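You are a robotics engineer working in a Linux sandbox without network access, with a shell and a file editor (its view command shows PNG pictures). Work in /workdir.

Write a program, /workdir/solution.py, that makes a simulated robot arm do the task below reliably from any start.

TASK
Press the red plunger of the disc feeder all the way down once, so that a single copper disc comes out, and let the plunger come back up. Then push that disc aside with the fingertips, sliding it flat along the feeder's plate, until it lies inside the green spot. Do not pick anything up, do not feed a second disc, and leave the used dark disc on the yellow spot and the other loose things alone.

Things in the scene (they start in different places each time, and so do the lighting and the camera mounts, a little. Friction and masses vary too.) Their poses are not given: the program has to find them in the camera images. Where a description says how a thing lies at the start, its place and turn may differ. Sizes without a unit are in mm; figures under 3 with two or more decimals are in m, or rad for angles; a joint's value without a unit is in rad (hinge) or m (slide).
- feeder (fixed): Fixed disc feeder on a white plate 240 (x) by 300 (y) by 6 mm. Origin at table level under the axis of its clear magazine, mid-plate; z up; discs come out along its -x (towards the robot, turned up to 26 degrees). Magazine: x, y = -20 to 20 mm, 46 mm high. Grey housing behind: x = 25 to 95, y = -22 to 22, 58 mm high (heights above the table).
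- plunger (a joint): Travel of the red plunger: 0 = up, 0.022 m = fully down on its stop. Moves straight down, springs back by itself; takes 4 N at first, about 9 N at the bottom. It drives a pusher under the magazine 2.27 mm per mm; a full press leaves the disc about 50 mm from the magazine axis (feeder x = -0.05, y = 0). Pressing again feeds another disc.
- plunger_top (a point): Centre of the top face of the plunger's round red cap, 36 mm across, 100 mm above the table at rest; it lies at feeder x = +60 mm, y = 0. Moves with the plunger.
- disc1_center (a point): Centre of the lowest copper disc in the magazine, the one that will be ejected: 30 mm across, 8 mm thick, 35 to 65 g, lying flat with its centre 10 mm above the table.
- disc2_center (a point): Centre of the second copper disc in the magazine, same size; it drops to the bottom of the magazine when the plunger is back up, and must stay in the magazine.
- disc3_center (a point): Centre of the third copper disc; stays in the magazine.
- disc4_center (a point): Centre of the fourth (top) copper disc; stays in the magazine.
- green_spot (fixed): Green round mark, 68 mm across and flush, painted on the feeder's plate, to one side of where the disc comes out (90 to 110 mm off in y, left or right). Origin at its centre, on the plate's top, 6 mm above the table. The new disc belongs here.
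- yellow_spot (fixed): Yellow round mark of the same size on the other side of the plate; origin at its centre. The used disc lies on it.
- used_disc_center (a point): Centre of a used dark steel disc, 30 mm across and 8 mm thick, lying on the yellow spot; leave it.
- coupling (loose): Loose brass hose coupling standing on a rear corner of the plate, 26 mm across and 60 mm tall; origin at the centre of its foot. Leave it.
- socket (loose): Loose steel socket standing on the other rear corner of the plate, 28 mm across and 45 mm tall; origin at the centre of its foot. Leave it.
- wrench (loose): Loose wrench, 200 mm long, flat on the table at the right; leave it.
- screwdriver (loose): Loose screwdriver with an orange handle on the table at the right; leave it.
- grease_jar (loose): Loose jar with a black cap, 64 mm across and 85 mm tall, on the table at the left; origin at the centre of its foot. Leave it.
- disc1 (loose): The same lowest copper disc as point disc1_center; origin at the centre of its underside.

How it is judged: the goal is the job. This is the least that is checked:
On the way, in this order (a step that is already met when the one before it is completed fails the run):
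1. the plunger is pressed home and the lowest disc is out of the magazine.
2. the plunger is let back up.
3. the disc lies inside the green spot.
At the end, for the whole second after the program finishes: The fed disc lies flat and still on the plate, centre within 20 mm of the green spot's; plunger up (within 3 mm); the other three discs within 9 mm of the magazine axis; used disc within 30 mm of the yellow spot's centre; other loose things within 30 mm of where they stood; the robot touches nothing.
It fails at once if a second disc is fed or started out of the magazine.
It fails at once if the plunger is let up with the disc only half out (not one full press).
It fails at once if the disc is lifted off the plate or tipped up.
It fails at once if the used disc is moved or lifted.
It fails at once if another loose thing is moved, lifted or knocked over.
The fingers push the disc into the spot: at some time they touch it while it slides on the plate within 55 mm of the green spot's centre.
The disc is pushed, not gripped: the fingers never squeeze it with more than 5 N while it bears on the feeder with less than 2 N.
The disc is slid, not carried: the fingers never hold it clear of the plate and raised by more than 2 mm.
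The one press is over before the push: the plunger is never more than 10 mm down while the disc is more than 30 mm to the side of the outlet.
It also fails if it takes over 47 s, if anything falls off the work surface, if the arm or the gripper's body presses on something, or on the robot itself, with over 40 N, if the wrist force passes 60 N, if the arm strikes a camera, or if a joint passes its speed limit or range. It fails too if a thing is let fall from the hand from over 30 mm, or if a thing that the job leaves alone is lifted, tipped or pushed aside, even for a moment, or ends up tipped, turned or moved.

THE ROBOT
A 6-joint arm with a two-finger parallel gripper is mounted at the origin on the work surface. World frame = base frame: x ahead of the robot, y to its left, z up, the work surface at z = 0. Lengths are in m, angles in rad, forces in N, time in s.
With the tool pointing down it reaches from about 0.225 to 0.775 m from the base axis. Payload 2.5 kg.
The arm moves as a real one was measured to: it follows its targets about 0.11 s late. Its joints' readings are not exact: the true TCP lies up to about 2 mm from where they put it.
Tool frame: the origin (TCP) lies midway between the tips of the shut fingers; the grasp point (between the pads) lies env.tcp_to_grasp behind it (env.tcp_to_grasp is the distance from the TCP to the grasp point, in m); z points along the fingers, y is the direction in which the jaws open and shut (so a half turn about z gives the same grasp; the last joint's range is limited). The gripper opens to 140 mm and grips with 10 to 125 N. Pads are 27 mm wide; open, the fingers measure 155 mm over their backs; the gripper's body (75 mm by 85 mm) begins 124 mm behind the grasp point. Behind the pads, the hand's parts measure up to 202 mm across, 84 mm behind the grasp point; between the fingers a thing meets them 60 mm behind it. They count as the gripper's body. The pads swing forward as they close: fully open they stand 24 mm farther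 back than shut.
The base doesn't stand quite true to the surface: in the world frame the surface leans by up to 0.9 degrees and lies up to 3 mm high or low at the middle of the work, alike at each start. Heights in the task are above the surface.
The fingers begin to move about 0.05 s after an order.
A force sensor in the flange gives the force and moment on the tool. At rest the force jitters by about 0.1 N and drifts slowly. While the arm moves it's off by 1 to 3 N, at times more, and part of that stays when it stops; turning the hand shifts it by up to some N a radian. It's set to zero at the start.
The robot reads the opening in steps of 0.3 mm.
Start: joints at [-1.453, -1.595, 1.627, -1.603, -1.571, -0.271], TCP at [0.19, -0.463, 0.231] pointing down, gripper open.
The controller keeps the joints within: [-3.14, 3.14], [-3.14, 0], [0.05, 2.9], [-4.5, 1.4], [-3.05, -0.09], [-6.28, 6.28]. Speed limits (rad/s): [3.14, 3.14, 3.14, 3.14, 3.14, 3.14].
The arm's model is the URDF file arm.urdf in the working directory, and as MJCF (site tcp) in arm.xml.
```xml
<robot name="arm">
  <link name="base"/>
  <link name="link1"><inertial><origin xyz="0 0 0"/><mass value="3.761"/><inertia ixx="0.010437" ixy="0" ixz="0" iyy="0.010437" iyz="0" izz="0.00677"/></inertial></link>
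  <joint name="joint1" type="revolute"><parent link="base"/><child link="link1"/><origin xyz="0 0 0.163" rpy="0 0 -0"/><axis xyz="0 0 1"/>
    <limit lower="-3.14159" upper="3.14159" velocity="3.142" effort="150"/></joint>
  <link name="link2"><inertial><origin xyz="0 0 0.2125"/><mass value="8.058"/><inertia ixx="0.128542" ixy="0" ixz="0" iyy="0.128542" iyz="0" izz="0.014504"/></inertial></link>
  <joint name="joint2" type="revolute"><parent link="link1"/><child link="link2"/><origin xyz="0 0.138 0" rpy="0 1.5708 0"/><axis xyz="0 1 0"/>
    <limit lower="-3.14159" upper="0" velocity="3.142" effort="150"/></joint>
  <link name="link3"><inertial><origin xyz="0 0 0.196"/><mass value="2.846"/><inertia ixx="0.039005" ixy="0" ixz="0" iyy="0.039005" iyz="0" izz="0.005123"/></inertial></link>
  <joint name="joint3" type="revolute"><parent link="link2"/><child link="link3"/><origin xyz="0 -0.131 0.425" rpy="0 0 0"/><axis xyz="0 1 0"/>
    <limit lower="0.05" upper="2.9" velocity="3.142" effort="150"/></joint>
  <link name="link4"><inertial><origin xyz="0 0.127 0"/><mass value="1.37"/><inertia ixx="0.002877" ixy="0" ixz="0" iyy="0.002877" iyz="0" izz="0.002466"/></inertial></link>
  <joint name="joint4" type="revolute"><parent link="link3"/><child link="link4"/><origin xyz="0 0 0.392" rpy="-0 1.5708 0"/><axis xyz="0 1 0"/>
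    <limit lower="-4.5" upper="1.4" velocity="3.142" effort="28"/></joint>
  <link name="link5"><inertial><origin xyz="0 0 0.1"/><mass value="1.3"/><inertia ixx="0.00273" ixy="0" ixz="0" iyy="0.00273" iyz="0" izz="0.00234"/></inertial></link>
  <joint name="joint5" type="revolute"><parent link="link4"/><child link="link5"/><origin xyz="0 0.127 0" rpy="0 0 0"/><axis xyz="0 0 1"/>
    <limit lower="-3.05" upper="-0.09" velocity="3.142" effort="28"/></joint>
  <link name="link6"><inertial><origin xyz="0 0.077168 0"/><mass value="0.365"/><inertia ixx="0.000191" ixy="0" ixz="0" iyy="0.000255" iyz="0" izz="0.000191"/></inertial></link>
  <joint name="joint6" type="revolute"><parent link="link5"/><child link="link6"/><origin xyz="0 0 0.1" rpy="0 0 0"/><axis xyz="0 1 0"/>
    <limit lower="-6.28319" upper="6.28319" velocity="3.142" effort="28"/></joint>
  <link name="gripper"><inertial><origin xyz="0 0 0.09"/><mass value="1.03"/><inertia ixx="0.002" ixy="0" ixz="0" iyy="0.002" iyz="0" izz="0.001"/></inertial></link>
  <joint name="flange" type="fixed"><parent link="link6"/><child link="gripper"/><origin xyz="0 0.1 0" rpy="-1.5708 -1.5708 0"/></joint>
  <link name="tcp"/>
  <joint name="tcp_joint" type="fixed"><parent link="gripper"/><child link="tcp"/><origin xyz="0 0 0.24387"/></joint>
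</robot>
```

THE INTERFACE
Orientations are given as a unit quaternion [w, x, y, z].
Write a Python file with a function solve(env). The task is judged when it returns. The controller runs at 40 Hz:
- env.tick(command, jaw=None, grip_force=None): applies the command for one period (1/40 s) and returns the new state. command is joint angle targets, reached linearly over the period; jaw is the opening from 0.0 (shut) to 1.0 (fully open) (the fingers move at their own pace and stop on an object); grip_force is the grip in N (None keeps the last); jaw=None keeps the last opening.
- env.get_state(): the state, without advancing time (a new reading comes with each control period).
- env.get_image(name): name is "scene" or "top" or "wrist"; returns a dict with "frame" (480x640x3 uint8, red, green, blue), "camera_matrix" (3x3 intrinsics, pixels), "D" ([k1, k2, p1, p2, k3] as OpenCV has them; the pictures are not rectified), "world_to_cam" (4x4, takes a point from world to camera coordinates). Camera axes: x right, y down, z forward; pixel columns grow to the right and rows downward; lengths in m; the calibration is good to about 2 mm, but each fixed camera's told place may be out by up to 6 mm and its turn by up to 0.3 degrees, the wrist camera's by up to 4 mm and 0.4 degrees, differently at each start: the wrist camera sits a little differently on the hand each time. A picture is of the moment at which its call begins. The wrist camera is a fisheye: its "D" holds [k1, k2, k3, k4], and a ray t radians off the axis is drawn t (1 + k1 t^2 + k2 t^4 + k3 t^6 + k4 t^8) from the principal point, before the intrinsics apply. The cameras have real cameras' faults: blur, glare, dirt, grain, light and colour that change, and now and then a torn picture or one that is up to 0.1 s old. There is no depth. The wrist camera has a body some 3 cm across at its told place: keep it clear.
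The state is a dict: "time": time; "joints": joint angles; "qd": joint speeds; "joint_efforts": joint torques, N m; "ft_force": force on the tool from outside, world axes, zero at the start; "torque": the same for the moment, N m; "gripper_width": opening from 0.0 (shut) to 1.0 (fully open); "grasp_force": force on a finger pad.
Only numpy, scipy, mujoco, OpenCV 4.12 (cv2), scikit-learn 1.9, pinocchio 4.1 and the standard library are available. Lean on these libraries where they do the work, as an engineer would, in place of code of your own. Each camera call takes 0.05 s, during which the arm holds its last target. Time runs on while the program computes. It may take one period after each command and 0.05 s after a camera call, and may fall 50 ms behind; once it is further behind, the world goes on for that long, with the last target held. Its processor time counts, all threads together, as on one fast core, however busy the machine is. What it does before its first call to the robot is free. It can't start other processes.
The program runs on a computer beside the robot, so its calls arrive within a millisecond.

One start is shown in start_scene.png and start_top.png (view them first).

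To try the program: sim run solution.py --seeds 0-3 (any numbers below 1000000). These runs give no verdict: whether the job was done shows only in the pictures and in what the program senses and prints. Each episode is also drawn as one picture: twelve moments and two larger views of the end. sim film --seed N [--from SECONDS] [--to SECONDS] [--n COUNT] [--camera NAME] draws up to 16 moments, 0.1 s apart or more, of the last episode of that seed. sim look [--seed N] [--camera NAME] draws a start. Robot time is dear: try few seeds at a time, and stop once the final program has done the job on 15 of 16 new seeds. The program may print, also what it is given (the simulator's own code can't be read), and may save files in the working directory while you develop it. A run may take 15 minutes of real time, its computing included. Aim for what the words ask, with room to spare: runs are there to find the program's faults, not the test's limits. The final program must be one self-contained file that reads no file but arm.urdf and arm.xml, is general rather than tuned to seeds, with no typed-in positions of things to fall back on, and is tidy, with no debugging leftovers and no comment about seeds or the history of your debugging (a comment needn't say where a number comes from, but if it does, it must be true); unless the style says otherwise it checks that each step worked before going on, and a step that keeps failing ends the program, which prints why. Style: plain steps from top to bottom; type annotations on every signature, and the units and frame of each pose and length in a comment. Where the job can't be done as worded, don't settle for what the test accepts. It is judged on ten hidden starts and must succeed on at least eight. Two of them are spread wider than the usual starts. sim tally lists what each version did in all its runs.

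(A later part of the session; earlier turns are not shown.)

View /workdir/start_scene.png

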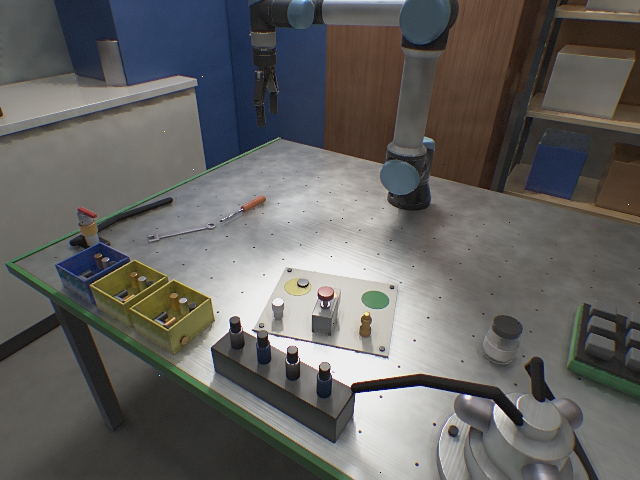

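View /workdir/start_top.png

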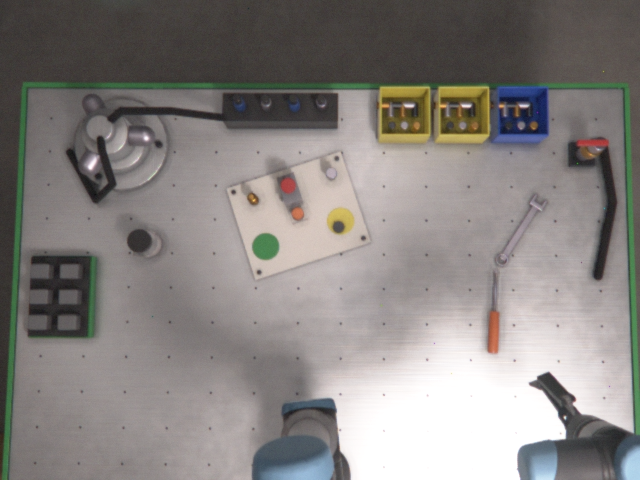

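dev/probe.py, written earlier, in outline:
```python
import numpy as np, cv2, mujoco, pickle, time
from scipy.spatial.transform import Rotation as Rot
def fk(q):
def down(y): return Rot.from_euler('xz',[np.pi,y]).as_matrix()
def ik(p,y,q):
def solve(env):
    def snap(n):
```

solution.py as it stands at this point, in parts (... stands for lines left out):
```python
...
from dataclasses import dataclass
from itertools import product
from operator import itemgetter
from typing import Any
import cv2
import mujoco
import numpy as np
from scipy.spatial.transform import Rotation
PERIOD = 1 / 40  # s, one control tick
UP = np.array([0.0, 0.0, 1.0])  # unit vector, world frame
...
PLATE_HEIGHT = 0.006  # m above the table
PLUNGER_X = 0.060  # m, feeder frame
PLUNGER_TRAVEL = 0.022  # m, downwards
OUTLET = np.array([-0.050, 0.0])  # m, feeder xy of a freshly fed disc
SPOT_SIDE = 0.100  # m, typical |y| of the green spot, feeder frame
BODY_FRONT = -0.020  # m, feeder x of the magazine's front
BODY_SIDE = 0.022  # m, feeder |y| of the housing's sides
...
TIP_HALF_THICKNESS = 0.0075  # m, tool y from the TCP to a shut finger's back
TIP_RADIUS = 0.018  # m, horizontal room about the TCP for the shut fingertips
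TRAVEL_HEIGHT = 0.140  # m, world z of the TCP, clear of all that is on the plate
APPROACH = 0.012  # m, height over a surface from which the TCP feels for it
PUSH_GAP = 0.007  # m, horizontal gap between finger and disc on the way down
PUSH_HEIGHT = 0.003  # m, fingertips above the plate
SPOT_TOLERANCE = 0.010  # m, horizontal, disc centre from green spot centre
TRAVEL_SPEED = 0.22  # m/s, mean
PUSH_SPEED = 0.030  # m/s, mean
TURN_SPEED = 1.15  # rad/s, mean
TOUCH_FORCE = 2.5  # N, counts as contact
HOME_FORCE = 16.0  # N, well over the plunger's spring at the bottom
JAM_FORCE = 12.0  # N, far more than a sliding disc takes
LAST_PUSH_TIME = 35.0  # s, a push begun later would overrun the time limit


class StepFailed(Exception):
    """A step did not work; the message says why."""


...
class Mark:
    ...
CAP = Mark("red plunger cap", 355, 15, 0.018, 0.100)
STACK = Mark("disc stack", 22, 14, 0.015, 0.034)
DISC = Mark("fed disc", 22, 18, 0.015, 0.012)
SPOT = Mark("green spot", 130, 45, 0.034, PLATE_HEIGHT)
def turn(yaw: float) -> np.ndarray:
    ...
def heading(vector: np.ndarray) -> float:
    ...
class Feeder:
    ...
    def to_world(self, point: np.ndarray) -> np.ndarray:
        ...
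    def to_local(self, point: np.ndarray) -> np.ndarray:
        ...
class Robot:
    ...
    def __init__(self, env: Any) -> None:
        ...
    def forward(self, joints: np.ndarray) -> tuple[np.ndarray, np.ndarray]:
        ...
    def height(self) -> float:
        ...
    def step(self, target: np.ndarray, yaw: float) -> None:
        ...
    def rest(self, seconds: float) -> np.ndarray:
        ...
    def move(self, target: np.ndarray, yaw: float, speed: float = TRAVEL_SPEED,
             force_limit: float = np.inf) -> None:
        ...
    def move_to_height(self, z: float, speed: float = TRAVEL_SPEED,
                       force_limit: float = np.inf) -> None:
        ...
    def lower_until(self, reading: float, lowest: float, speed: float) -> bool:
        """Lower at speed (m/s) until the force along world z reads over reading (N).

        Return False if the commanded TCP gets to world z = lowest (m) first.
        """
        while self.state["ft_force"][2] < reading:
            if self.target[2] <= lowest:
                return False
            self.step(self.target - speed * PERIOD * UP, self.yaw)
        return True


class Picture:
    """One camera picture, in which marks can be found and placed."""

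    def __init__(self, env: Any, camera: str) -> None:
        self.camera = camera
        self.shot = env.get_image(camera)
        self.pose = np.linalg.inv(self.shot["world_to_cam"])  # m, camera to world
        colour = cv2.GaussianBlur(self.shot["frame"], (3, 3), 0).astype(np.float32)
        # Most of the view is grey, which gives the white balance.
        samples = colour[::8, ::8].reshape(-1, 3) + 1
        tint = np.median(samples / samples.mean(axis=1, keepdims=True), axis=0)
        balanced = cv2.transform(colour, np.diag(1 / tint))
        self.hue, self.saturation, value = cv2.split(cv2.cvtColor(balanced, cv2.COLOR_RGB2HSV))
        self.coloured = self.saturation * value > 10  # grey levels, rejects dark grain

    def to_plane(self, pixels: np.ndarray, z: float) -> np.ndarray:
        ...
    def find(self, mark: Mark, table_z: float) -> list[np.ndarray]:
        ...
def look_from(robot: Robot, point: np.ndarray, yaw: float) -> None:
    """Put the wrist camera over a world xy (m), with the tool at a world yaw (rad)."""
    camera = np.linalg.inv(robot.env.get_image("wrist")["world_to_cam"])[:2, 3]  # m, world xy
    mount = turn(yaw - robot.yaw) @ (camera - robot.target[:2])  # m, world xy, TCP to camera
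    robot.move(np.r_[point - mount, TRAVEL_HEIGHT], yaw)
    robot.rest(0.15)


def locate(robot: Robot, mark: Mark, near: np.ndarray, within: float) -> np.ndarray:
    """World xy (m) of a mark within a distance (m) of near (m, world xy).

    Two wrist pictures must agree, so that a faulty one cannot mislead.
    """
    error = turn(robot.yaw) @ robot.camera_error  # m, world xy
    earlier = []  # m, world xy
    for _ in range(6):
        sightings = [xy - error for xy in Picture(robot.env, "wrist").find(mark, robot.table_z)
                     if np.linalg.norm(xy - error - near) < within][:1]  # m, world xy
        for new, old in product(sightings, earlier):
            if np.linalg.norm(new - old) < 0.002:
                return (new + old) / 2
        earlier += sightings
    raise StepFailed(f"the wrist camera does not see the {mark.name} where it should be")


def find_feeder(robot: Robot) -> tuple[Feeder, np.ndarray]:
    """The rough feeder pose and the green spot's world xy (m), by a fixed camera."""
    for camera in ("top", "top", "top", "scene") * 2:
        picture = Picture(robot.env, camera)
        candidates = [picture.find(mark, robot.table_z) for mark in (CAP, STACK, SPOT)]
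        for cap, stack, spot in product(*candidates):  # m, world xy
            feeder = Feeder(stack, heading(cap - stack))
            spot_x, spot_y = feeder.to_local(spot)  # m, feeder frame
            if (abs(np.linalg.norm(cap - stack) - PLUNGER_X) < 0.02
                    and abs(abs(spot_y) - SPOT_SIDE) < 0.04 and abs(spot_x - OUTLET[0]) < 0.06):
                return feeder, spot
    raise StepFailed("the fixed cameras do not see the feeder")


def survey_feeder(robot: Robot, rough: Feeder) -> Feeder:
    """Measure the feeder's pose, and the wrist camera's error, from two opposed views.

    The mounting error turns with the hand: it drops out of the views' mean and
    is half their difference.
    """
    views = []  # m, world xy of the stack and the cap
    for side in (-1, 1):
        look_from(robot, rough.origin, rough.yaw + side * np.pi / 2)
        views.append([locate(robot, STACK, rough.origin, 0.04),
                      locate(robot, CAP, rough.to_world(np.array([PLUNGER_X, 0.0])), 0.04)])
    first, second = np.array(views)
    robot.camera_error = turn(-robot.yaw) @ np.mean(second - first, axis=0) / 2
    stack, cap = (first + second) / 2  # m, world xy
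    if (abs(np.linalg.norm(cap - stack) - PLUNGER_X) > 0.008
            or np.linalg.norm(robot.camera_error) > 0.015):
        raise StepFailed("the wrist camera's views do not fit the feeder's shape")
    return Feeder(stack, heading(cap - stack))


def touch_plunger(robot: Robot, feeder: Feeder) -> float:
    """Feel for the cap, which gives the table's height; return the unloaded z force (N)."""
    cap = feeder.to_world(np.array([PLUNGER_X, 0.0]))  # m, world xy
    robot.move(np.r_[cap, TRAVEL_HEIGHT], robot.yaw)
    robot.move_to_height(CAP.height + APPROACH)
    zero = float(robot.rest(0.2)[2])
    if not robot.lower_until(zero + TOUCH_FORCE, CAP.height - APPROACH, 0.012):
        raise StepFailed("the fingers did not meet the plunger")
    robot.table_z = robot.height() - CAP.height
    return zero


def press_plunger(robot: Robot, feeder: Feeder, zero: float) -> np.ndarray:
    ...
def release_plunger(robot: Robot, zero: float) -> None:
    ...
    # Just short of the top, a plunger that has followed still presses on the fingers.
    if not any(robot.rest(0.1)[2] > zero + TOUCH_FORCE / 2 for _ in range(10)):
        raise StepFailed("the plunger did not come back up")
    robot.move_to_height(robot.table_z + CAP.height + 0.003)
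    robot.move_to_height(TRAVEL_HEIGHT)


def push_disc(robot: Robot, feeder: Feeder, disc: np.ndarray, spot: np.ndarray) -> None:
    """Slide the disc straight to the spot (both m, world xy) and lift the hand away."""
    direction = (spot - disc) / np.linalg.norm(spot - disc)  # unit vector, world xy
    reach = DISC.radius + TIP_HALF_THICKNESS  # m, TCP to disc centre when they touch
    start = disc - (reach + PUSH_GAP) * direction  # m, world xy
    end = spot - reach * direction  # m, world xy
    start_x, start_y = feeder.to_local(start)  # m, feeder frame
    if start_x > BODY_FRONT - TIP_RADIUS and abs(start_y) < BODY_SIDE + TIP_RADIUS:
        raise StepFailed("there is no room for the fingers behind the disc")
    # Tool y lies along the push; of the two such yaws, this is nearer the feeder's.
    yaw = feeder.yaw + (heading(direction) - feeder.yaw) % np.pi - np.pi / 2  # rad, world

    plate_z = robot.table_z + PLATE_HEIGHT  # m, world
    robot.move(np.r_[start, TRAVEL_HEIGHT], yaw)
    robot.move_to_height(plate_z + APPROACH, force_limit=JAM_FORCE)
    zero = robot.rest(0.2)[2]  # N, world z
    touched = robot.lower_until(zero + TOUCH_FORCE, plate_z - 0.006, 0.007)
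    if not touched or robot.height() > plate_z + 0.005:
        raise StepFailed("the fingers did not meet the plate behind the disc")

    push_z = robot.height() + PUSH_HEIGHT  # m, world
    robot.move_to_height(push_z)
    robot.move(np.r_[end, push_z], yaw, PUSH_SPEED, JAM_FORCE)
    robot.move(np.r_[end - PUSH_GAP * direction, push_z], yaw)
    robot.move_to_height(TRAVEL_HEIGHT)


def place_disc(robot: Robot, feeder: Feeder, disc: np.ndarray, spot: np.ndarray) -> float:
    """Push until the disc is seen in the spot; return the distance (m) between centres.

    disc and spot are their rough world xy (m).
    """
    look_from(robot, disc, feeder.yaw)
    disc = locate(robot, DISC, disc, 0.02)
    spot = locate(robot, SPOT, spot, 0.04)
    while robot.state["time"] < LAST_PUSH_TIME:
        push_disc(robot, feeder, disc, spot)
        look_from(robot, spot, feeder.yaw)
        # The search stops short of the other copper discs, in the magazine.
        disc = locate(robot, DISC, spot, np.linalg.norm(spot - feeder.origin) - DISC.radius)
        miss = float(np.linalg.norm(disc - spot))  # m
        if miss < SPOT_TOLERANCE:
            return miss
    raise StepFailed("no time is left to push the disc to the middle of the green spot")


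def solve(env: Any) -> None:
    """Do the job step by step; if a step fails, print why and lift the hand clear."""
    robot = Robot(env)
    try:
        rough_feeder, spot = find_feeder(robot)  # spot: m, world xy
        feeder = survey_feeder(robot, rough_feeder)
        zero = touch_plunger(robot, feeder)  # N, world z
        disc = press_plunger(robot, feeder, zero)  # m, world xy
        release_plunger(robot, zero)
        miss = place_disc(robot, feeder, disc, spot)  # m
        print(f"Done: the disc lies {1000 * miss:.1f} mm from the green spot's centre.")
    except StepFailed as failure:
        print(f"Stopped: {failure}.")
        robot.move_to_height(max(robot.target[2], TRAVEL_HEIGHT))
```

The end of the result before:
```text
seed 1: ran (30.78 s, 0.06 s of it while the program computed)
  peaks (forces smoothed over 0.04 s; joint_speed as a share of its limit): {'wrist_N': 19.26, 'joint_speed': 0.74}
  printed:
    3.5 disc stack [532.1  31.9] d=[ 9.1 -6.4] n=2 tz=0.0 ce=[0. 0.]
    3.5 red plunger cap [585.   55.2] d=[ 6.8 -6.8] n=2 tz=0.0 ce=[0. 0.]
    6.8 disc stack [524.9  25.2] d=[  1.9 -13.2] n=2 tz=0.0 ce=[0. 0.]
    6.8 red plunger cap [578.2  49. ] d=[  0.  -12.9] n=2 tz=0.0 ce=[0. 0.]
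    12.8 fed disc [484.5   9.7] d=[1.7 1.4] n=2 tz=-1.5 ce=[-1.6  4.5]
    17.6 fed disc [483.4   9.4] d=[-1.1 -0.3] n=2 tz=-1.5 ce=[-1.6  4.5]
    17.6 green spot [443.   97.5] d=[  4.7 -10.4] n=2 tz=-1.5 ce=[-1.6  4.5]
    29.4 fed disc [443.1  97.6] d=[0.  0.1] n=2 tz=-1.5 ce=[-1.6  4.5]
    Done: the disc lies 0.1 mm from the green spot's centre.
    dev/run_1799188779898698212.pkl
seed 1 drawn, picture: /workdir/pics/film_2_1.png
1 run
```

```bash
cd /workdir; cat > dev/an.py <<'E'
import sys; sys.path.insert(0,'.'); sys.path.insert(0,'dev')
from probe import fk
import pickle,glob,numpy as np,cv2
np.set_printoptions(precision=1,suppress=True)
log,ims=pickle.load(open(sorted(glob.glob('dev/run_*.pkl'))[int(sys.argv[1])],'rb'))
for q,s in log[::5]:
    p=fk(s['joints'])[0]
    if p[2]<.113: print(f"{s['time']:.2f} cmd {fk(q)[0][2]*1000:.1f}",p*1000,s['ft_force'],round(s['gripper_width']*140,1),round(s['grasp_force'],1))
I=[];last=-9
for n,im,t in ims:
    if n=='wrist' and t-last>.5 and t>0: I.append(im['frame'][...,::-1]); last=t
while len(I)%3: I.append(I[0]*0)
cv2.imwrite('m.png',np.vstack([np.hstack(I[k:k+3]) for k in range(0,len(I),3)]))
E
python3 dev/an.py -1
```

View /workdir/pics/film_2_1.png

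View /workdir/m.png

```text
8.76 cmd 112.0 [583.2  52.9 112.3] [-8.8 12.6  0.2] 0.0 0.0
8.88 cmd 112.0 [583.3  52.9 112. ] [-9.2 12.6  0.7] 0.0 0.0
9.01 cmd 112.0 [583.3  52.9 112. ] [-9.3 12.6  0.6] 0.0 0.0
9.13 cmd 111.4 [583.3  52.9 112. ] [-9.2 12.7  0.6] 0.0 0.0
9.26 cmd 109.9 [583.4  52.9 111.1] [-9.1 13.   0.8] 0.0 0.0
9.38 cmd 108.4 [583.3  52.9 109.6] [-9.7 12.3  0.3] 0.0 0.0
9.51 cmd 106.9 [583.3  52.9 108.1] [-8.9 12.2  0.6] 0.0 0.0
9.63 cmd 105.4 [583.3  52.9 106.6] [-9.  12.6  0.6] 0.0 0.0
9.76 cmd 103.9 [583.3  52.9 105.1] [-9.2 12.4  1. ] 0.0 0.0
9.88 cmd 102.4 [583.3  52.9 103.6] [-9.4 12.2  0.3] 0.0 0.0
10.01 cmd 100.9 [583.3  52.9 102.1] [-9.  12.2  0.1] 0.0 0.0
10.13 cmd 99.4 [583.3  52.9 100.6] [-8.7 12.1  0.9] 0.0 0.0
10.26 cmd 97.9 [583.3  52.9  99.1] [-8.5 12.2  0.5] 0.0 0.0
10.38 cmd 96.2 [583.4  52.9  97.8] [-9.9 12.6  5.7] -0.0 2.3
10.51 cmd 94.3 [583.5  52.9  96.1] [-10.   13.    6.2] -0.0 2.7
10.63 cmd 92.4 [583.5  52.9  94.3] [-10.7  12.8   5.7] -0.0 2.9
10.76 cmd 90.6 [583.5  52.9  92.5] [-11.2  12.6   6.2] -0.0 3.1
10.88 cmd 88.7 [583.5  52.9  90.6] [-10.2  12.8   6.9] -0.0 3.2
11.01 cmd 86.8 [583.5  52.9  88.8] [-11.1  12.9   6.8] -0.0 3.3
11.13 cmd 84.9 [583.5  53.   86.9] [-11.2  13.1   7. ] -0.0 3.5
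11.26 cmd 83.1 [583.5  53.   85.1] [-11.2  12.9   7.7] -0.0 3.7
11.38 cmd 81.2 [583.5  53.   83.2] [-10.6  13.4   8.2] -0.0 3.7
11.51 cmd 79.3 [583.6  53.   81.3] [-10.8  12.8   8. ] -0.0 3.9
11.63 cmd 78.0 [583.6  53.   79.5] [-11.7  13.3   8.2] -0.0 4.1
11.76 cmd 77.7 [583.6  53.   78.6] [-11.3  13.4   8.2] -0.0 4.1
11.88 cmd 77.3 [583.6  53.   78.2] [-11.7  13.1   8.3] -0.0 4.2
12.01 cmd 76.9 [583.6  53.   77.8] [-11.3  12.6   8.7] -0.0 4.2
12.13 cmd 76.5 [583.6  53.   77.4] [-11.7  12.8   8.8] -0.0 4.3
12.26 cmd 76.2 [583.6  53.   77.1] [-11.7  13.5   9.2] -0.0 4.3
12.38 cmd 75.8 [583.6  53.   76.7] [-11.7  13.    9. ] -0.0 4.3
12.51 cmd 75.4 [583.6  53.   76.4] [-12.9  13.5  13.1] -0.0 5.9
12.63 cmd 75.0 [583.7  53.   76.3] [-14.8  13.9  17.7] -0.0 8.0
12.76 cmd 75.0 [583.7  53.   76.3] [-15.8  14.3  19.3] -0.0 9.1
12.98 cmd 75.1 [583.7  53.   76.3] [-15.6  13.9  18.9] -0.0 8.9
13.11 cmd 76.1 [583.6  53.   76.4] [-14.   13.9  13.8] -0.0 6.3
13.23 cmd 78.4 [583.5  53.   77.2] [-11.4  13.6   8.2] -0.0 3.8
13.36 cmd 81.8 [583.5  53.   79.6] [-10.6  13.1   6.6] -0.0 3.3
13.48 cmd 85.9 [583.5  53.   83.2] [-11.   13.1   5.6] -0.0 2.9
13.61 cmd 90.0 [583.5  53.   87.2] [-10.7  12.7   4.4] -0.0 2.5
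13.73 cmd 93.2 [583.4  52.9  91. ] [-10.8  13.3   3.7] -0.0 2.2
13.86 cmd 95.2 [583.4  52.9  93.9] [-10.9  13.4   3.6] -0.0 2.4
13.98 cmd 96.0 [583.4  52.9  95.7] [-11.   13.    4.2] -0.0 2.2
14.11 cmd 96.0 [583.4  52.9  96.3] [-10.7  12.6   4.1] -0.0 2.1
14.23 cmd 96.0 [583.4  52.9  96.3] [-10.2  12.8   3.8] -0.0 2.1
14.36 cmd 96.0 [583.4  52.9  96.3] [-10.5  12.8   4. ] -0.0 2.1
14.48 cmd 96.9 [583.4  52.9  96.4] [-10.6  13.    3.3] -0.0 2.1
14.61 cmd 99.7 [583.4  52.9  97.8] [-10.   13.    3.1] -0.0 1.8
14.73 cmd 101.4 [583.4  52.9 100.2] [-9.  12.4  0. ] -0.0 0.0
14.86 cmd 101.5 [583.4  52.9 101.4] [-8.8 12.6 -0.3] -0.0 0.0
14.98 cmd 101.5 [583.4  52.9 101.5] [-9.  12.9 -0.4] -0.0 0.0
15.11 cmd 103.5 [583.3  52.9 101.7] [-9.2 11.7 -0.5] -0.0 0.0
15.23 cmd 112.7 [583.2  52.9 105.4] [-9.4 12.7 -1.8] -0.0 0.0
19.23 cmd 87.6 [496.1 -17.5 109.7] [ 2.6 10.   1.2] -0.0 0.0
19.36 cmd 56.9 [496.1 -17.5  80.9] [ 1.9 11.  -0.2] -0.0 0.0
19.48 cmd 32.1 [495.8 -17.4  51.4] [ 1.  10.2 -0.4] -0.0 0.0
19.61 cmd 19.0 [495.5 -17.3  29.2] [ 1.1 11.2 -0.6] 0.0 0.0
19.73 cmd 16.5 [495.4 -17.3  18.6] [ 1.1 10.8 -0.5] -0.0 0.0
19.86 cmd 16.5 [495.6 -17.4  16.6] [ 1.7 10.6 -0.1] -0.0 0.0
19.98 cmd 16.5 [495.7 -17.4  16.5] [ 1.5 10.9  0.3] -0.0 0.0
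20.11 cmd 16.5 [495.7 -17.4  16.5] [ 1.6 10.7  0.2] -0.0 0.0
20.23 cmd 15.8 [495.7 -17.4  16.4] [ 1.4 11.  -0.1] -0.0 0.0
20.36 cmd 14.9 [495.7 -17.4  15.6] [ 0.8 11.3 -0.3] -0.0 0.0
20.48 cmd 14.1 [495.7 -17.4  14.8] [ 1.7 10.8 -0.2] -0.0 0.0
20.61 cmd 13.2 [495.7 -17.4  13.9] [ 1.6 10.3  0.4] -0.0 0.0
20.73 cmd 12.3 [495.7 -17.4  13. ] [ 1.3 10.5  1.3] -0.0 0.0
20.86 cmd 11.4 [495.7 -17.4  12.1] [ 1.3 10.4  0. ] -0.0 0.0
20.98 cmd 10.6 [495.7 -17.4  11.3] [ 1.7 11.   0.6] -0.0 0.0
21.11 cmd 9.7 [495.7 -17.4  10.4] [ 1.5 10.5  0.3] -0.0 0.0
21.23 cmd 8.8 [495.7 -17.4   9.5] [ 1.7 11.1  0.2] -0.0 0.0
21.36 cmd 7.9 [495.7 -17.4   8.6] [ 1.4 11.2  0.1] -0.0 0.0
21.48 cmd 7.1 [495.7 -17.4   7.8] [ 1.1 11.5  0.5] -0.0 0.0
21.61 cmd 6.2 [495.7 -17.4   6.9] [ 1.5 11.   1.1] 0.0 0.0
21.73 cmd 5.3 [495.7 -17.4   6. ] [ 1.5 10.9  0.9] -0.0 0.0
21.86 cmd 4.4 [495.7 -17.4   5.1] [ 1.4 11.8  1.1] -0.0 0.0
21.98 cmd 3.6 [495.7 -17.4   4.3] [ 0.9 11.  -0.1] -0.0 0.0
22.11 cmd 2.9 [495.8 -17.4   3.6] [-4.  12.4 13.4] 0.0 6.6
22.23 cmd 3.9 [495.8 -17.4   3.6] [-3.  11.9 10.1] 0.0 4.9
22.36 cmd 5.9 [495.7 -17.4   4.5] [ 1.5 11.1  0.3] 0.0 0.0
22.48 cmd 6.6 [495.7 -17.4   6.1] [ 1.8 11.1  0.2] 0.0 0.0
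22.61 cmd 6.6 [495.8 -17.4   6.6] [ 1.4 11.5  0.5] 0.0 0.0
22.73 cmd 6.6 [495.7 -17.4   6.6] [ 1.2 11.3  0. ] 0.0 0.0
22.86 cmd 6.6 [495.7 -17.4   6.6] [ 1.4 11.7  0.6] 0.0 0.0
22.98 cmd 6.6 [495.6 -17.2   6.6] [ 1.4 11.4  0.5] 0.0 0.0
23.11 cmd 6.6 [495.4 -16.7   6.6] [ 1.3 11.7  0.3] 0.0 0.0
23.23 cmd 6.6 [494.9 -15.7   6.6] [ 2.1 11.   0.1] 0.0 0.0
23.36 cmd 6.6 [494.2 -14.    6.6] [ 1.4 10.8  0.2] 0.0 0.0
23.48 cmd 6.6 [493.1 -11.7   6.6] [ 1.5 10.8  0.3] 0.0 0.0
23.61 cmd 6.6 [491.7  -8.8   6.6] [ 1.8 10.7  0.1] -0.0 0.0
23.73 cmd 6.6 [490.1  -5.1   6.6] [ 1.2 10.5 -0.4] -0.0 0.1
23.86 cmd 6.6 [488.1  -0.7   6.6] [ 1.2 10.8 -0. ] -0.0 0.1
23.98 cmd 6.6 [485.8   4.2   6.6] [ 1.9 11.9  0.4] -0.0 0.1
24.11 cmd 6.6 [483.3   9.7   6.6] [ 1.7 10.9  0.2] -0.0 0.1
24.23 cmd 6.6 [480.6  15.5   6.6] [ 1.5 10.8  0.5] -0.0 0.1
24.36 cmd 6.6 [477.8  21.6   6.6] [ 1.4 10.4 -0.5] -0.0 0.1
24.48 cmd 6.6 [474.9  28.    6.6] [ 2.9 11.1 -0.2] -0.0 0.1
24.61 cmd 6.6 [472.   34.3   6.6] [ 2.1 10.9  0.2] -0.0 0.1
24.73 cmd 6.6 [469.1  40.6   6.6] [ 2.2 10.8 -0.1] -0.0 0.1
24.86 cmd 6.6 [466.4  46.6   6.6] [2.2 9.9 0.7] -0.0 0.1
24.98 cmd 6.6 [463.8  52.3   6.6] [ 2.  10.2 -0.1] -0.0 0.1
25.11 cmd 6.6 [461.4  57.5   6.6] [ 2.5 11.1  0.7] -0.0 0.1
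25.23 cmd 6.6 [459.2  62.2   6.6] [ 1.4 10.8  0.3] -0.0 0.1
25.36 cmd 6.6 [457.3  66.3   6.6] [ 1.9 11.2 -0.8] -0.0 0.1
25.48 cmd 6.6 [455.8  69.7   6.6] [ 1.7 10.7 -0.3] -0.0 0.1
25.61 cmd 6.6 [454.5  72.4   6.6] [ 2.  10.8  0.3] -0.0 0.1
25.73 cmd 6.6 [453.6  74.4   6.6] [ 2.5 10.4  0.3] -0.0 0.1
25.86 cmd 6.6 [453.   75.8   6.6] [ 1.7 11.1 -0.1] -0.0 0.1
25.98 cmd 6.6 [452.6  76.6   6.6] [ 2.2 10.8  0. ] -0.0 0.1
26.11 cmd 6.6 [452.5  76.9   6.6] [ 2.  10.1 -0.2] -0.0 0.1
26.23 cmd 6.6 [452.4  77.    6.6] [ 2.1 10.1 -0.3] -0.0 0.1
26.36 cmd 6.6 [452.4  77.    6.6] [ 2.  10.6 -0.5] -0.0 0.1
26.48 cmd 6.6 [452.5  76.9   6.6] [ 1.8 10.7 -0.3] -0.0 0.0
26.61 cmd 6.6 [453.1  75.5   6.6] [ 1.5 11.5 -0.4] -0.0 0.0
26.73 cmd 6.6 [454.4  72.6   6.6] [ 1.1 10.7  0.3] -0.0 0.0
26.86 cmd 6.6 [455.2  70.9   6.6] [ 1.6 11.3  0.3] -0.0 0.0
26.98 cmd 6.6 [455.3  70.7   6.6] [ 1.3 11.4 -0.2] -0.0 0.0
27.11 cmd 7.9 [455.3  70.7   6.7] [ 1.3 11.  -0.5] -0.0 0.0
27.23 cmd 18.6 [455.1  70.7   9.9] [ 1.6 11.5 -1.2] -0.0 0.0
27.36 cmd 41.9 [455.   70.7  23.5] [ 0.9 11.1 -2.1] -0.0 0.0
27.48 cmd 73.3 [455.3  70.7  48.6] [ 1.1 11.3 -0.9] -0.0 0.0
27.61 cmd 104.7 [455.6  70.6  80.1] [ 2.3 12.2  0.6] -0.0 0.0
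27.73 cmd 128.0 [455.7  70.6 109.8] [ 1.  11.  -0.4] -0.0 0.0
```

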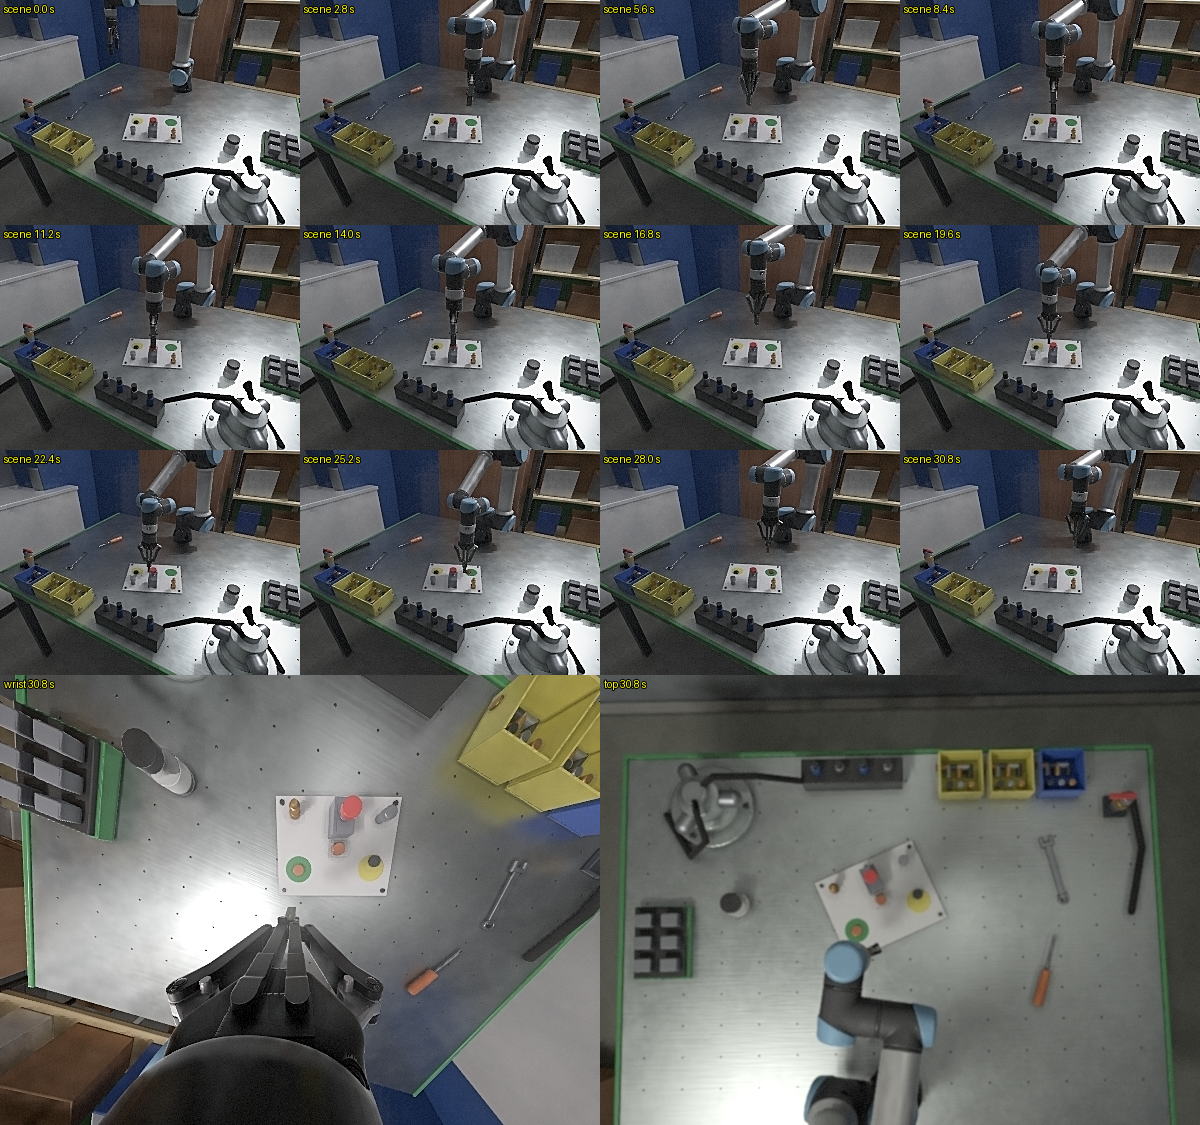

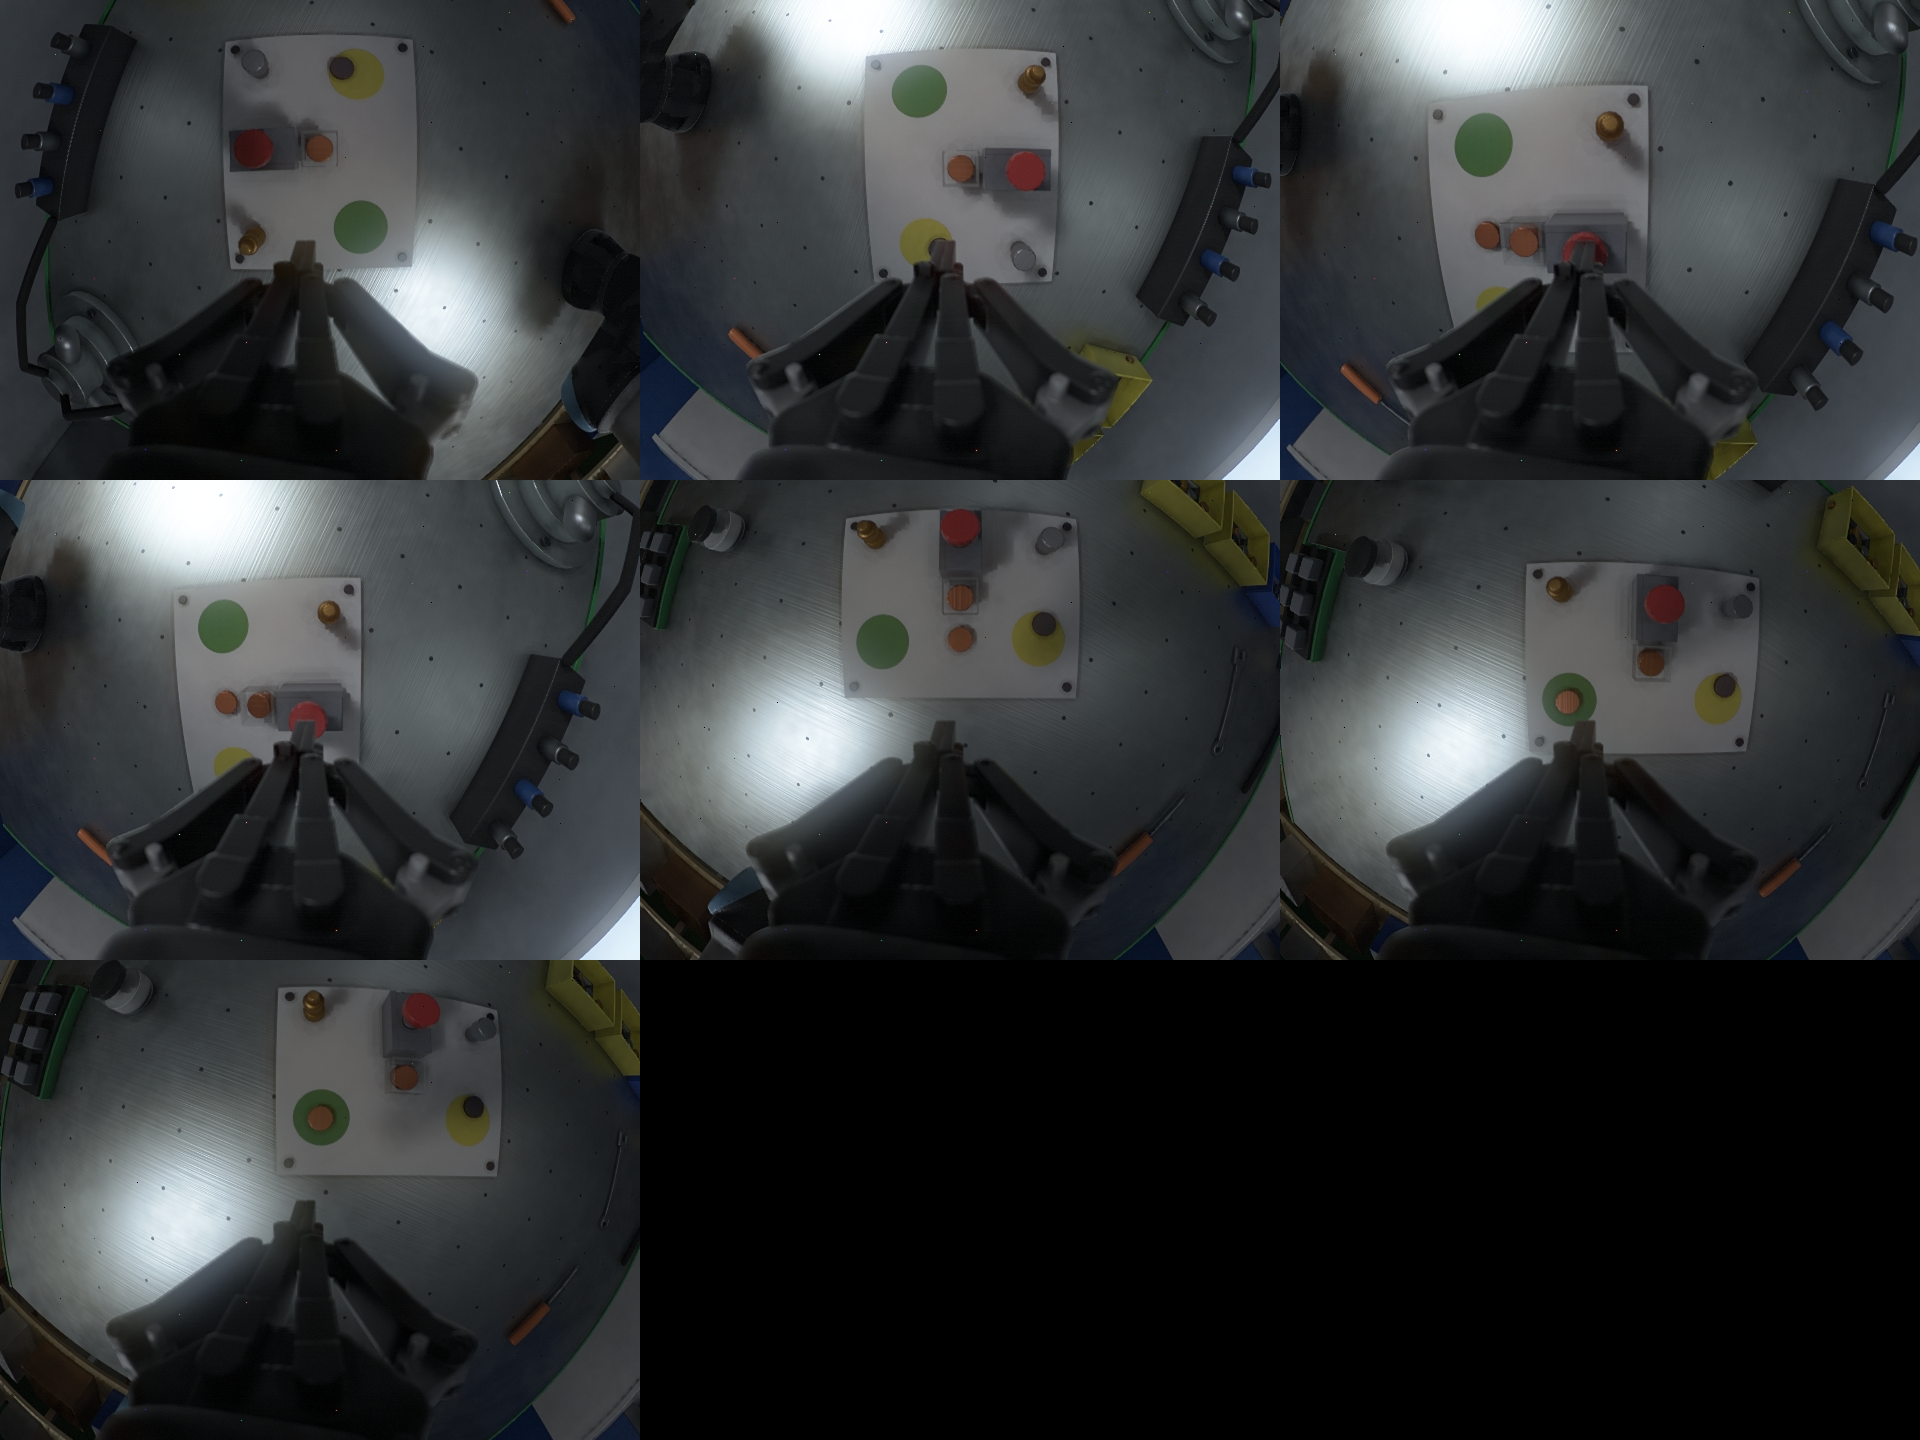

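```bash
cd /workdir; cat > dev/edit.py <<'E'
s=open('solution.py').read()
def between(a,b,new):
    global s
    i=s.index(a); j=s.index(b,i); s=s[:i]+new+s[j:]
def rep(a,b):
    global s
    assert s.count(a)==1,a; s=s.replace(a,b)
rep("LAST_PUSH_TIME = 35.0  # s, a push begun later would","LAST_PUSH_TIME = 33.0  # s, a push begun later could")
rep('''        return True


class Picture''','''        return True

    def feel_for(self, name: str, expected_z: float, speed: float) -> tuple[float, float]:
        """Lower at speed (m/s) onto a surface near world z = expected_z (m).

        Return its world z (m) and the unloaded force reading along world z (N).
        """
        self.move_to_height(expected_z + APPROACH, force_limit=JAM_FORCE)
        zero = float(self.rest(0.2)[2])
        while self.lower_until(zero + TOUCH_FORCE, expected_z - APPROACH, speed):
            surface_z = self.height()  # m, world
            # Motion disturbs the sensor, so the contact must also be felt at rest.
            self.rest(0.1)
            if self.rest(0.1)[2] > zero + TOUCH_FORCE:
                return surface_z, zero
        raise StepFailed(f"the fingers did not meet the {name}")


class Picture''')
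between("def locate(","def survey_feeder",'''def locate(robot: Robot, mark: Mark, near: np.ndarray, within: float) -> np.ndarray:
    """World xy (m) of a mark within a distance (m) of near (m, world xy).

    Two wrist pictures must agree, so that a faulty one cannot mislead. If none
    do, the hand steps aside to get the mark out of glare or from behind dirt.
    """
    error = turn(robot.yaw) @ robot.camera_error  # m, world xy
    viewpoint = robot.target  # m, world
    for aside in (0.0, 0.05, -0.05):  # m, horizontal, square to the tool's x axis
        if aside:
            robot.move(viewpoint + np.r_[turn(robot.yaw) @ [0.0, aside], 0.0], robot.yaw)
            robot.rest(PICTURE_WAIT)
        earlier = []  # m, world xy
        for _ in range(4):
            found = Picture(robot.env, "wrist").find(mark, robot.table_z)  # m, world xy
            sightings = [xy - error for xy in found if np.linalg.norm(xy - error - near) < within]
            for new, old in product(sightings[:1], earlier):
                if np.linalg.norm(new - old) < 0.002:
                    return (new + old) / 2
            earlier += sightings[:1]
    raise StepFailed(f"the wrist camera does not see the {mark.name} where it should be")


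def recognise_feeder(picture: Picture, table_z: float) -> tuple[Feeder, np.ndarray] | None:
    """The feeder's pose and the green spot's world xy (m); table_z is world z (m).

    Return None unless a cap, a stack and a spot lie as they do on the feeder.
    """
    candidates = [picture.find(mark, table_z) for mark in (CAP, STACK, SPOT)]
    for cap, stack, spot in product(*candidates):  # m, world xy
        feeder = Feeder(stack, heading(cap - stack))
        spot_x, spot_y = feeder.to_local(spot)  # m, feeder frame
        if (abs(np.linalg.norm(cap - stack) - PLUNGER_X) < 0.02
                and abs(abs(spot_y) - SPOT_SIDE) < 0.04 and abs(spot_x - OUTLET[0]) < 0.06):
            return feeder, spot
    return None


def find_feeder(robot: Robot) -> tuple[Feeder, np.ndarray]:
    """The rough feeder pose and the green spot's rough world xy (m).

    If the top camera cannot make out the whole feeder, the wrist camera goes to
    wherever a fixed camera sees its cap or its green spot.
    """
    for _ in range(3):
        if found := recognise_feeder(Picture(robot.env, "top"), robot.table_z):
            return found
    for mark, camera in product((CAP, SPOT), ("scene", "top")):
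        for hint in Picture(robot.env, camera).find(mark, robot.table_z)[:1]:  # m, world xy
            look_from(robot, hint, 0.0)
            if found := recognise_feeder(Picture(robot.env, "wrist"), robot.table_z):
                return found
    raise StepFailed("the cameras do not see the feeder")


''')
rep("    robot.move(np.r_[point - mount, TRAVEL_HEIGHT], yaw)\n    robot.rest(0.15)","    robot.move(np.r_[point - mount, TRAVEL_HEIGHT], yaw)\n    robot.rest(PICTURE_WAIT)")
rep("LAST_PUSH_TIME = ","PICTURE_WAIT = 0.15  # s, rest after a move, since a picture may be a little old\nLAST_PUSH_TIME = ")
between("def touch_plunger(","def push_disc",'''def press_plunger(robot: Robot, feeder: Feeder) -> None:
    """Press the plunger onto its stop, which also gives the table's height."""
    cap = feeder.to_world(np.array([PLUNGER_X, 0.0]))  # m, world xy
    robot.move(np.r_[cap, TRAVEL_HEIGHT], robot.yaw)
    cap_z, zero = robot.feel_for(CAP.name, CAP.height, 0.012)  # m and N, world z
    stop_z = cap_z - PLUNGER_TRAVEL  # m, world
    robot.lower_until(zero + HOME_FORCE, stop_z + 0.002, 0.015)
    stopped = robot.lower_until(zero + HOME_FORCE, stop_z - APPROACH, 0.003)
    robot.rest(0.3)
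    if not stopped or robot.height() > stop_z + 0.003:
        raise StepFailed("the plunger did not come to its stop")
    robot.table_z = robot.height() + PLUNGER_TRAVEL - CAP.height


def release_plunger(robot: Robot) -> None:
    """Let the plunger up gently and lift the hand away."""
    cap_z = robot.table_z + CAP.height  # m, world, with the plunger up
    # Just short of the top, a plunger that has followed still presses on the fingers.
    robot.move_to_height(cap_z - 0.0025, 0.018)
    loaded = robot.rest(0.2)[2]  # N, world z
    robot.move_to_height(cap_z + 0.003)
    unloaded = robot.rest(0.1)[2]  # N, world z
    if loaded - unloaded < TOUCH_FORCE / 2:
        raise StepFailed("the plunger did not come back up")
    robot.move_to_height(TRAVEL_HEIGHT)


def find_fed_disc(robot: Robot, feeder: Feeder) -> np.ndarray:
    """World xy (m) of the disc that has come out."""
    outlet = feeder.to_world(OUTLET)  # m, world xy
    look_from(robot, outlet, feeder.yaw)
    return locate(robot, DISC, outlet, 0.025)


''')
between("    plate_z = robot.table_z + PLATE_HEIGHT","    robot.move_to_height(push_z)",'''    expected_z = robot.table_z + PLATE_HEIGHT  # m, world
    robot.move(np.r_[start, TRAVEL_HEIGHT], yaw)
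    plate_z, _ = robot.feel_for("plate", expected_z, 0.006)  # m, world
    if abs(plate_z - expected_z) > 0.005:
        raise StepFailed("what the fingers met behind the disc is not the plate")

    push_z = plate_z + PUSH_HEIGHT  # m, world
''')
between('    disc and spot are their rough','    while robot.state["time"]','''    disc and spot are their world xy (m).
    """
''')
between("        rough_feeder, spot = find","        miss = place",'''        rough_feeder, rough_spot = find_feeder(robot)  # rough_spot: m, world xy
        feeder = survey_feeder(robot, rough_feeder)
        press_plunger(robot, feeder)
        release_plunger(robot)
        disc = find_fed_disc(robot, feeder)  # m, world xy
        spot = locate(robot, SPOT, rough_spot, 0.04)  # m, world xy
''')
open('solution.py','w').write(s)
E
grep -q feel_for solution.py || python3 dev/edit.py; cat solution.py dev/tail.py > dev/rec.py; sim run dev/rec.py --seeds 11,12,17,23
```

```text
seed 11: ran (31.62 s, 0.05 s of it while the program computed)
  peaks (forces smoothed over 0.04 s; joint_speed as a share of its limit): {'wrist_N': 20.03, 'joint_speed': 0.74}
  printed:
    3.5 disc stack [540.7   2.6] d=[10.2  3.2] n=2 tz=0.0 ce=[0. 0.]
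    3.5 red plunger cap [593.4 -21.7] d=[8.3 3.8] n=2 tz=0.0 ce=[0. 0.]
    6.8 disc stack [539.5  -3.4] d=[ 9.  -2.8] n=2 tz=0.0 ce=[0. 0.]
    6.8 red plunger cap [592.2 -27.2] d=[ 7.1 -1.8] n=2 tz=0.0 ce=[0. 0.]
    18.1 fed disc [496.   19.7] d=[ 1.4 -0.7] n=2 tz=-2.3 ce=[-2.9 -0.7]
    18.1 green spot [447.6 -66. ] d=[9.1 0.5] n=2 tz=-2.3 ce=[-2.9 -0.7]
    30.2 fed disc [447.2 -65.9] d=[-0.4  0.2] n=2 tz=-2.3 ce=[-2.9 -0.7]
    Done: the disc lies 0.4 mm from the green spot's centre.
    dev/run_1799215078702237951.pkl
seed 12: ran (32.33 s, 0.06 s of it while the program computed)
  peaks (forces smoothed over 0.04 s; joint_speed as a share of its limit): {'wrist_N': 18.96, 'joint_speed': 0.73}
  printed:
    4.4 disc stack [622.6 172.8] d=[ 1.5 -5.3] n=2 tz=0.0 ce=[0. 0.]
    4.4 red plunger cap [679.1 155.4] d=[ 1.1 -3.7] n=2 tz=0.0 ce=[0. 0.]
    7.7 disc stack [619.1 176.6] d=[-2.  -1.4] n=2 tz=0.0 ce=[0. 0.]
    7.7 red plunger cap [676.3 159.4] d=[-1.8  0.3] n=2 tz=0.0 ce=[0. 0.]
    19.0 fed disc [574.5 189.2] d=[ 1.4 -0.1] n=2 tz=-0.5 ce=[1.4 2.1]
    19.0 green spot [534.1 105.5] d=[-0.2 -3.7] n=2 tz=-0.5 ce=[1.4 2.1]
    30.9 fed disc [534.1 106.2] d=[0.1 0.7] n=2 tz=-0.5 ce=[1.4 2.1]
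    Done: the disc lies 0.7 mm from the green spot's centre.
    dev/run_1799215080780715077.pkl
seed 17: ran (30.99 s, 0.17 s of it while the program computed)
  peaks (forces smoothed over 0.04 s; joint_speed as a share of its limit): {'wrist_N': 20.98, 'joint_speed': 0.75}
  printed:
    2.9 disc stack [ 476.8 -156.9] d=[  9.5 -10.4] n=2 tz=0.0 ce=[0. 0.]
    2.9 red plunger cap [ 534.6 -164. ] d=[  7.7 -10.6] n=2 tz=0.0 ce=[0. 0.]
    6.2 disc stack [ 474.5 -151.8] d=[ 7.2 -5.3] n=2 tz=0.0 ce=[0. 0.]
    6.2 red plunger cap [ 532.3 -158.7] d=[ 5.4 -5.3] n=2 tz=0.0 ce=[0. 0.]
    17.6 fed disc [ 427.2 -148.6] d=[ 1.2 -0.2] n=2 tz=-3.6 ce=[2.4 1.4]
    17.6 green spot [ 418.6 -242. ] d=[ 7.9 -9.6] n=2 tz=-3.6 ce=[2.4 1.4]
    29.6 fed disc [ 418.5 -242.1] d=[-0.1 -0.1] n=2 tz=-3.6 ce=[2.4 1.4]
    Done: the disc lies 0.1 mm from the green spot's centre.
    dev/run_1799215079415952238.pkl
seed 23: ran (32.54 s, 0.07 s of it while the program computed)
  peaks (forces smoothed over 0.04 s; joint_speed as a share of its limit): {'wrist_N': 19.12, 'joint_speed': 0.73}
  printed:
    3.9 disc stack [621.6  39.9] d=[1.5 5.8] n=2 tz=0.0 ce=[0. 0.]
    3.9 red plunger cap [676.3  19.3] d=[0.2 6.8] n=2 tz=0.0 ce=[0. 0.]
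    7.2 disc stack [619.6  37.4] d=[-0.6  3.3] n=2 tz=0.0 ce=[0. 0.]
    7.2 red plunger cap [674.6  17.5] d=[-1.5  5. ] n=2 tz=0.0 ce=[0. 0.]
    18.6 fed disc [574.3  55.8] d=[ 0.6 -0.2] n=2 tz=-1.7 ce=[-1.3  0.5]
    18.6 green spot [594.3 159.4] d=[-0.8  9. ] n=2 tz=-1.7 ce=[-1.3  0.5]
    31.1 fed disc [594.7 159.9] d=[0.4 0.5] n=2 tz=-1.7 ce=[-1.3  0.5]
    Done: the disc lies 0.7 mm from the green spot's centre.
    dev/run_1799215080802888385.pkl
seed 11 drawn, picture: /workdir/pics/film_6_11.png
seed 12 drawn, picture: /workdir/pics/film_6_12.png
seed 17 drawn, picture: /workdir/pics/film_6_17.png
seed 23 drawn, picture: /workdir/pics/film_6_23.png
4 run
```

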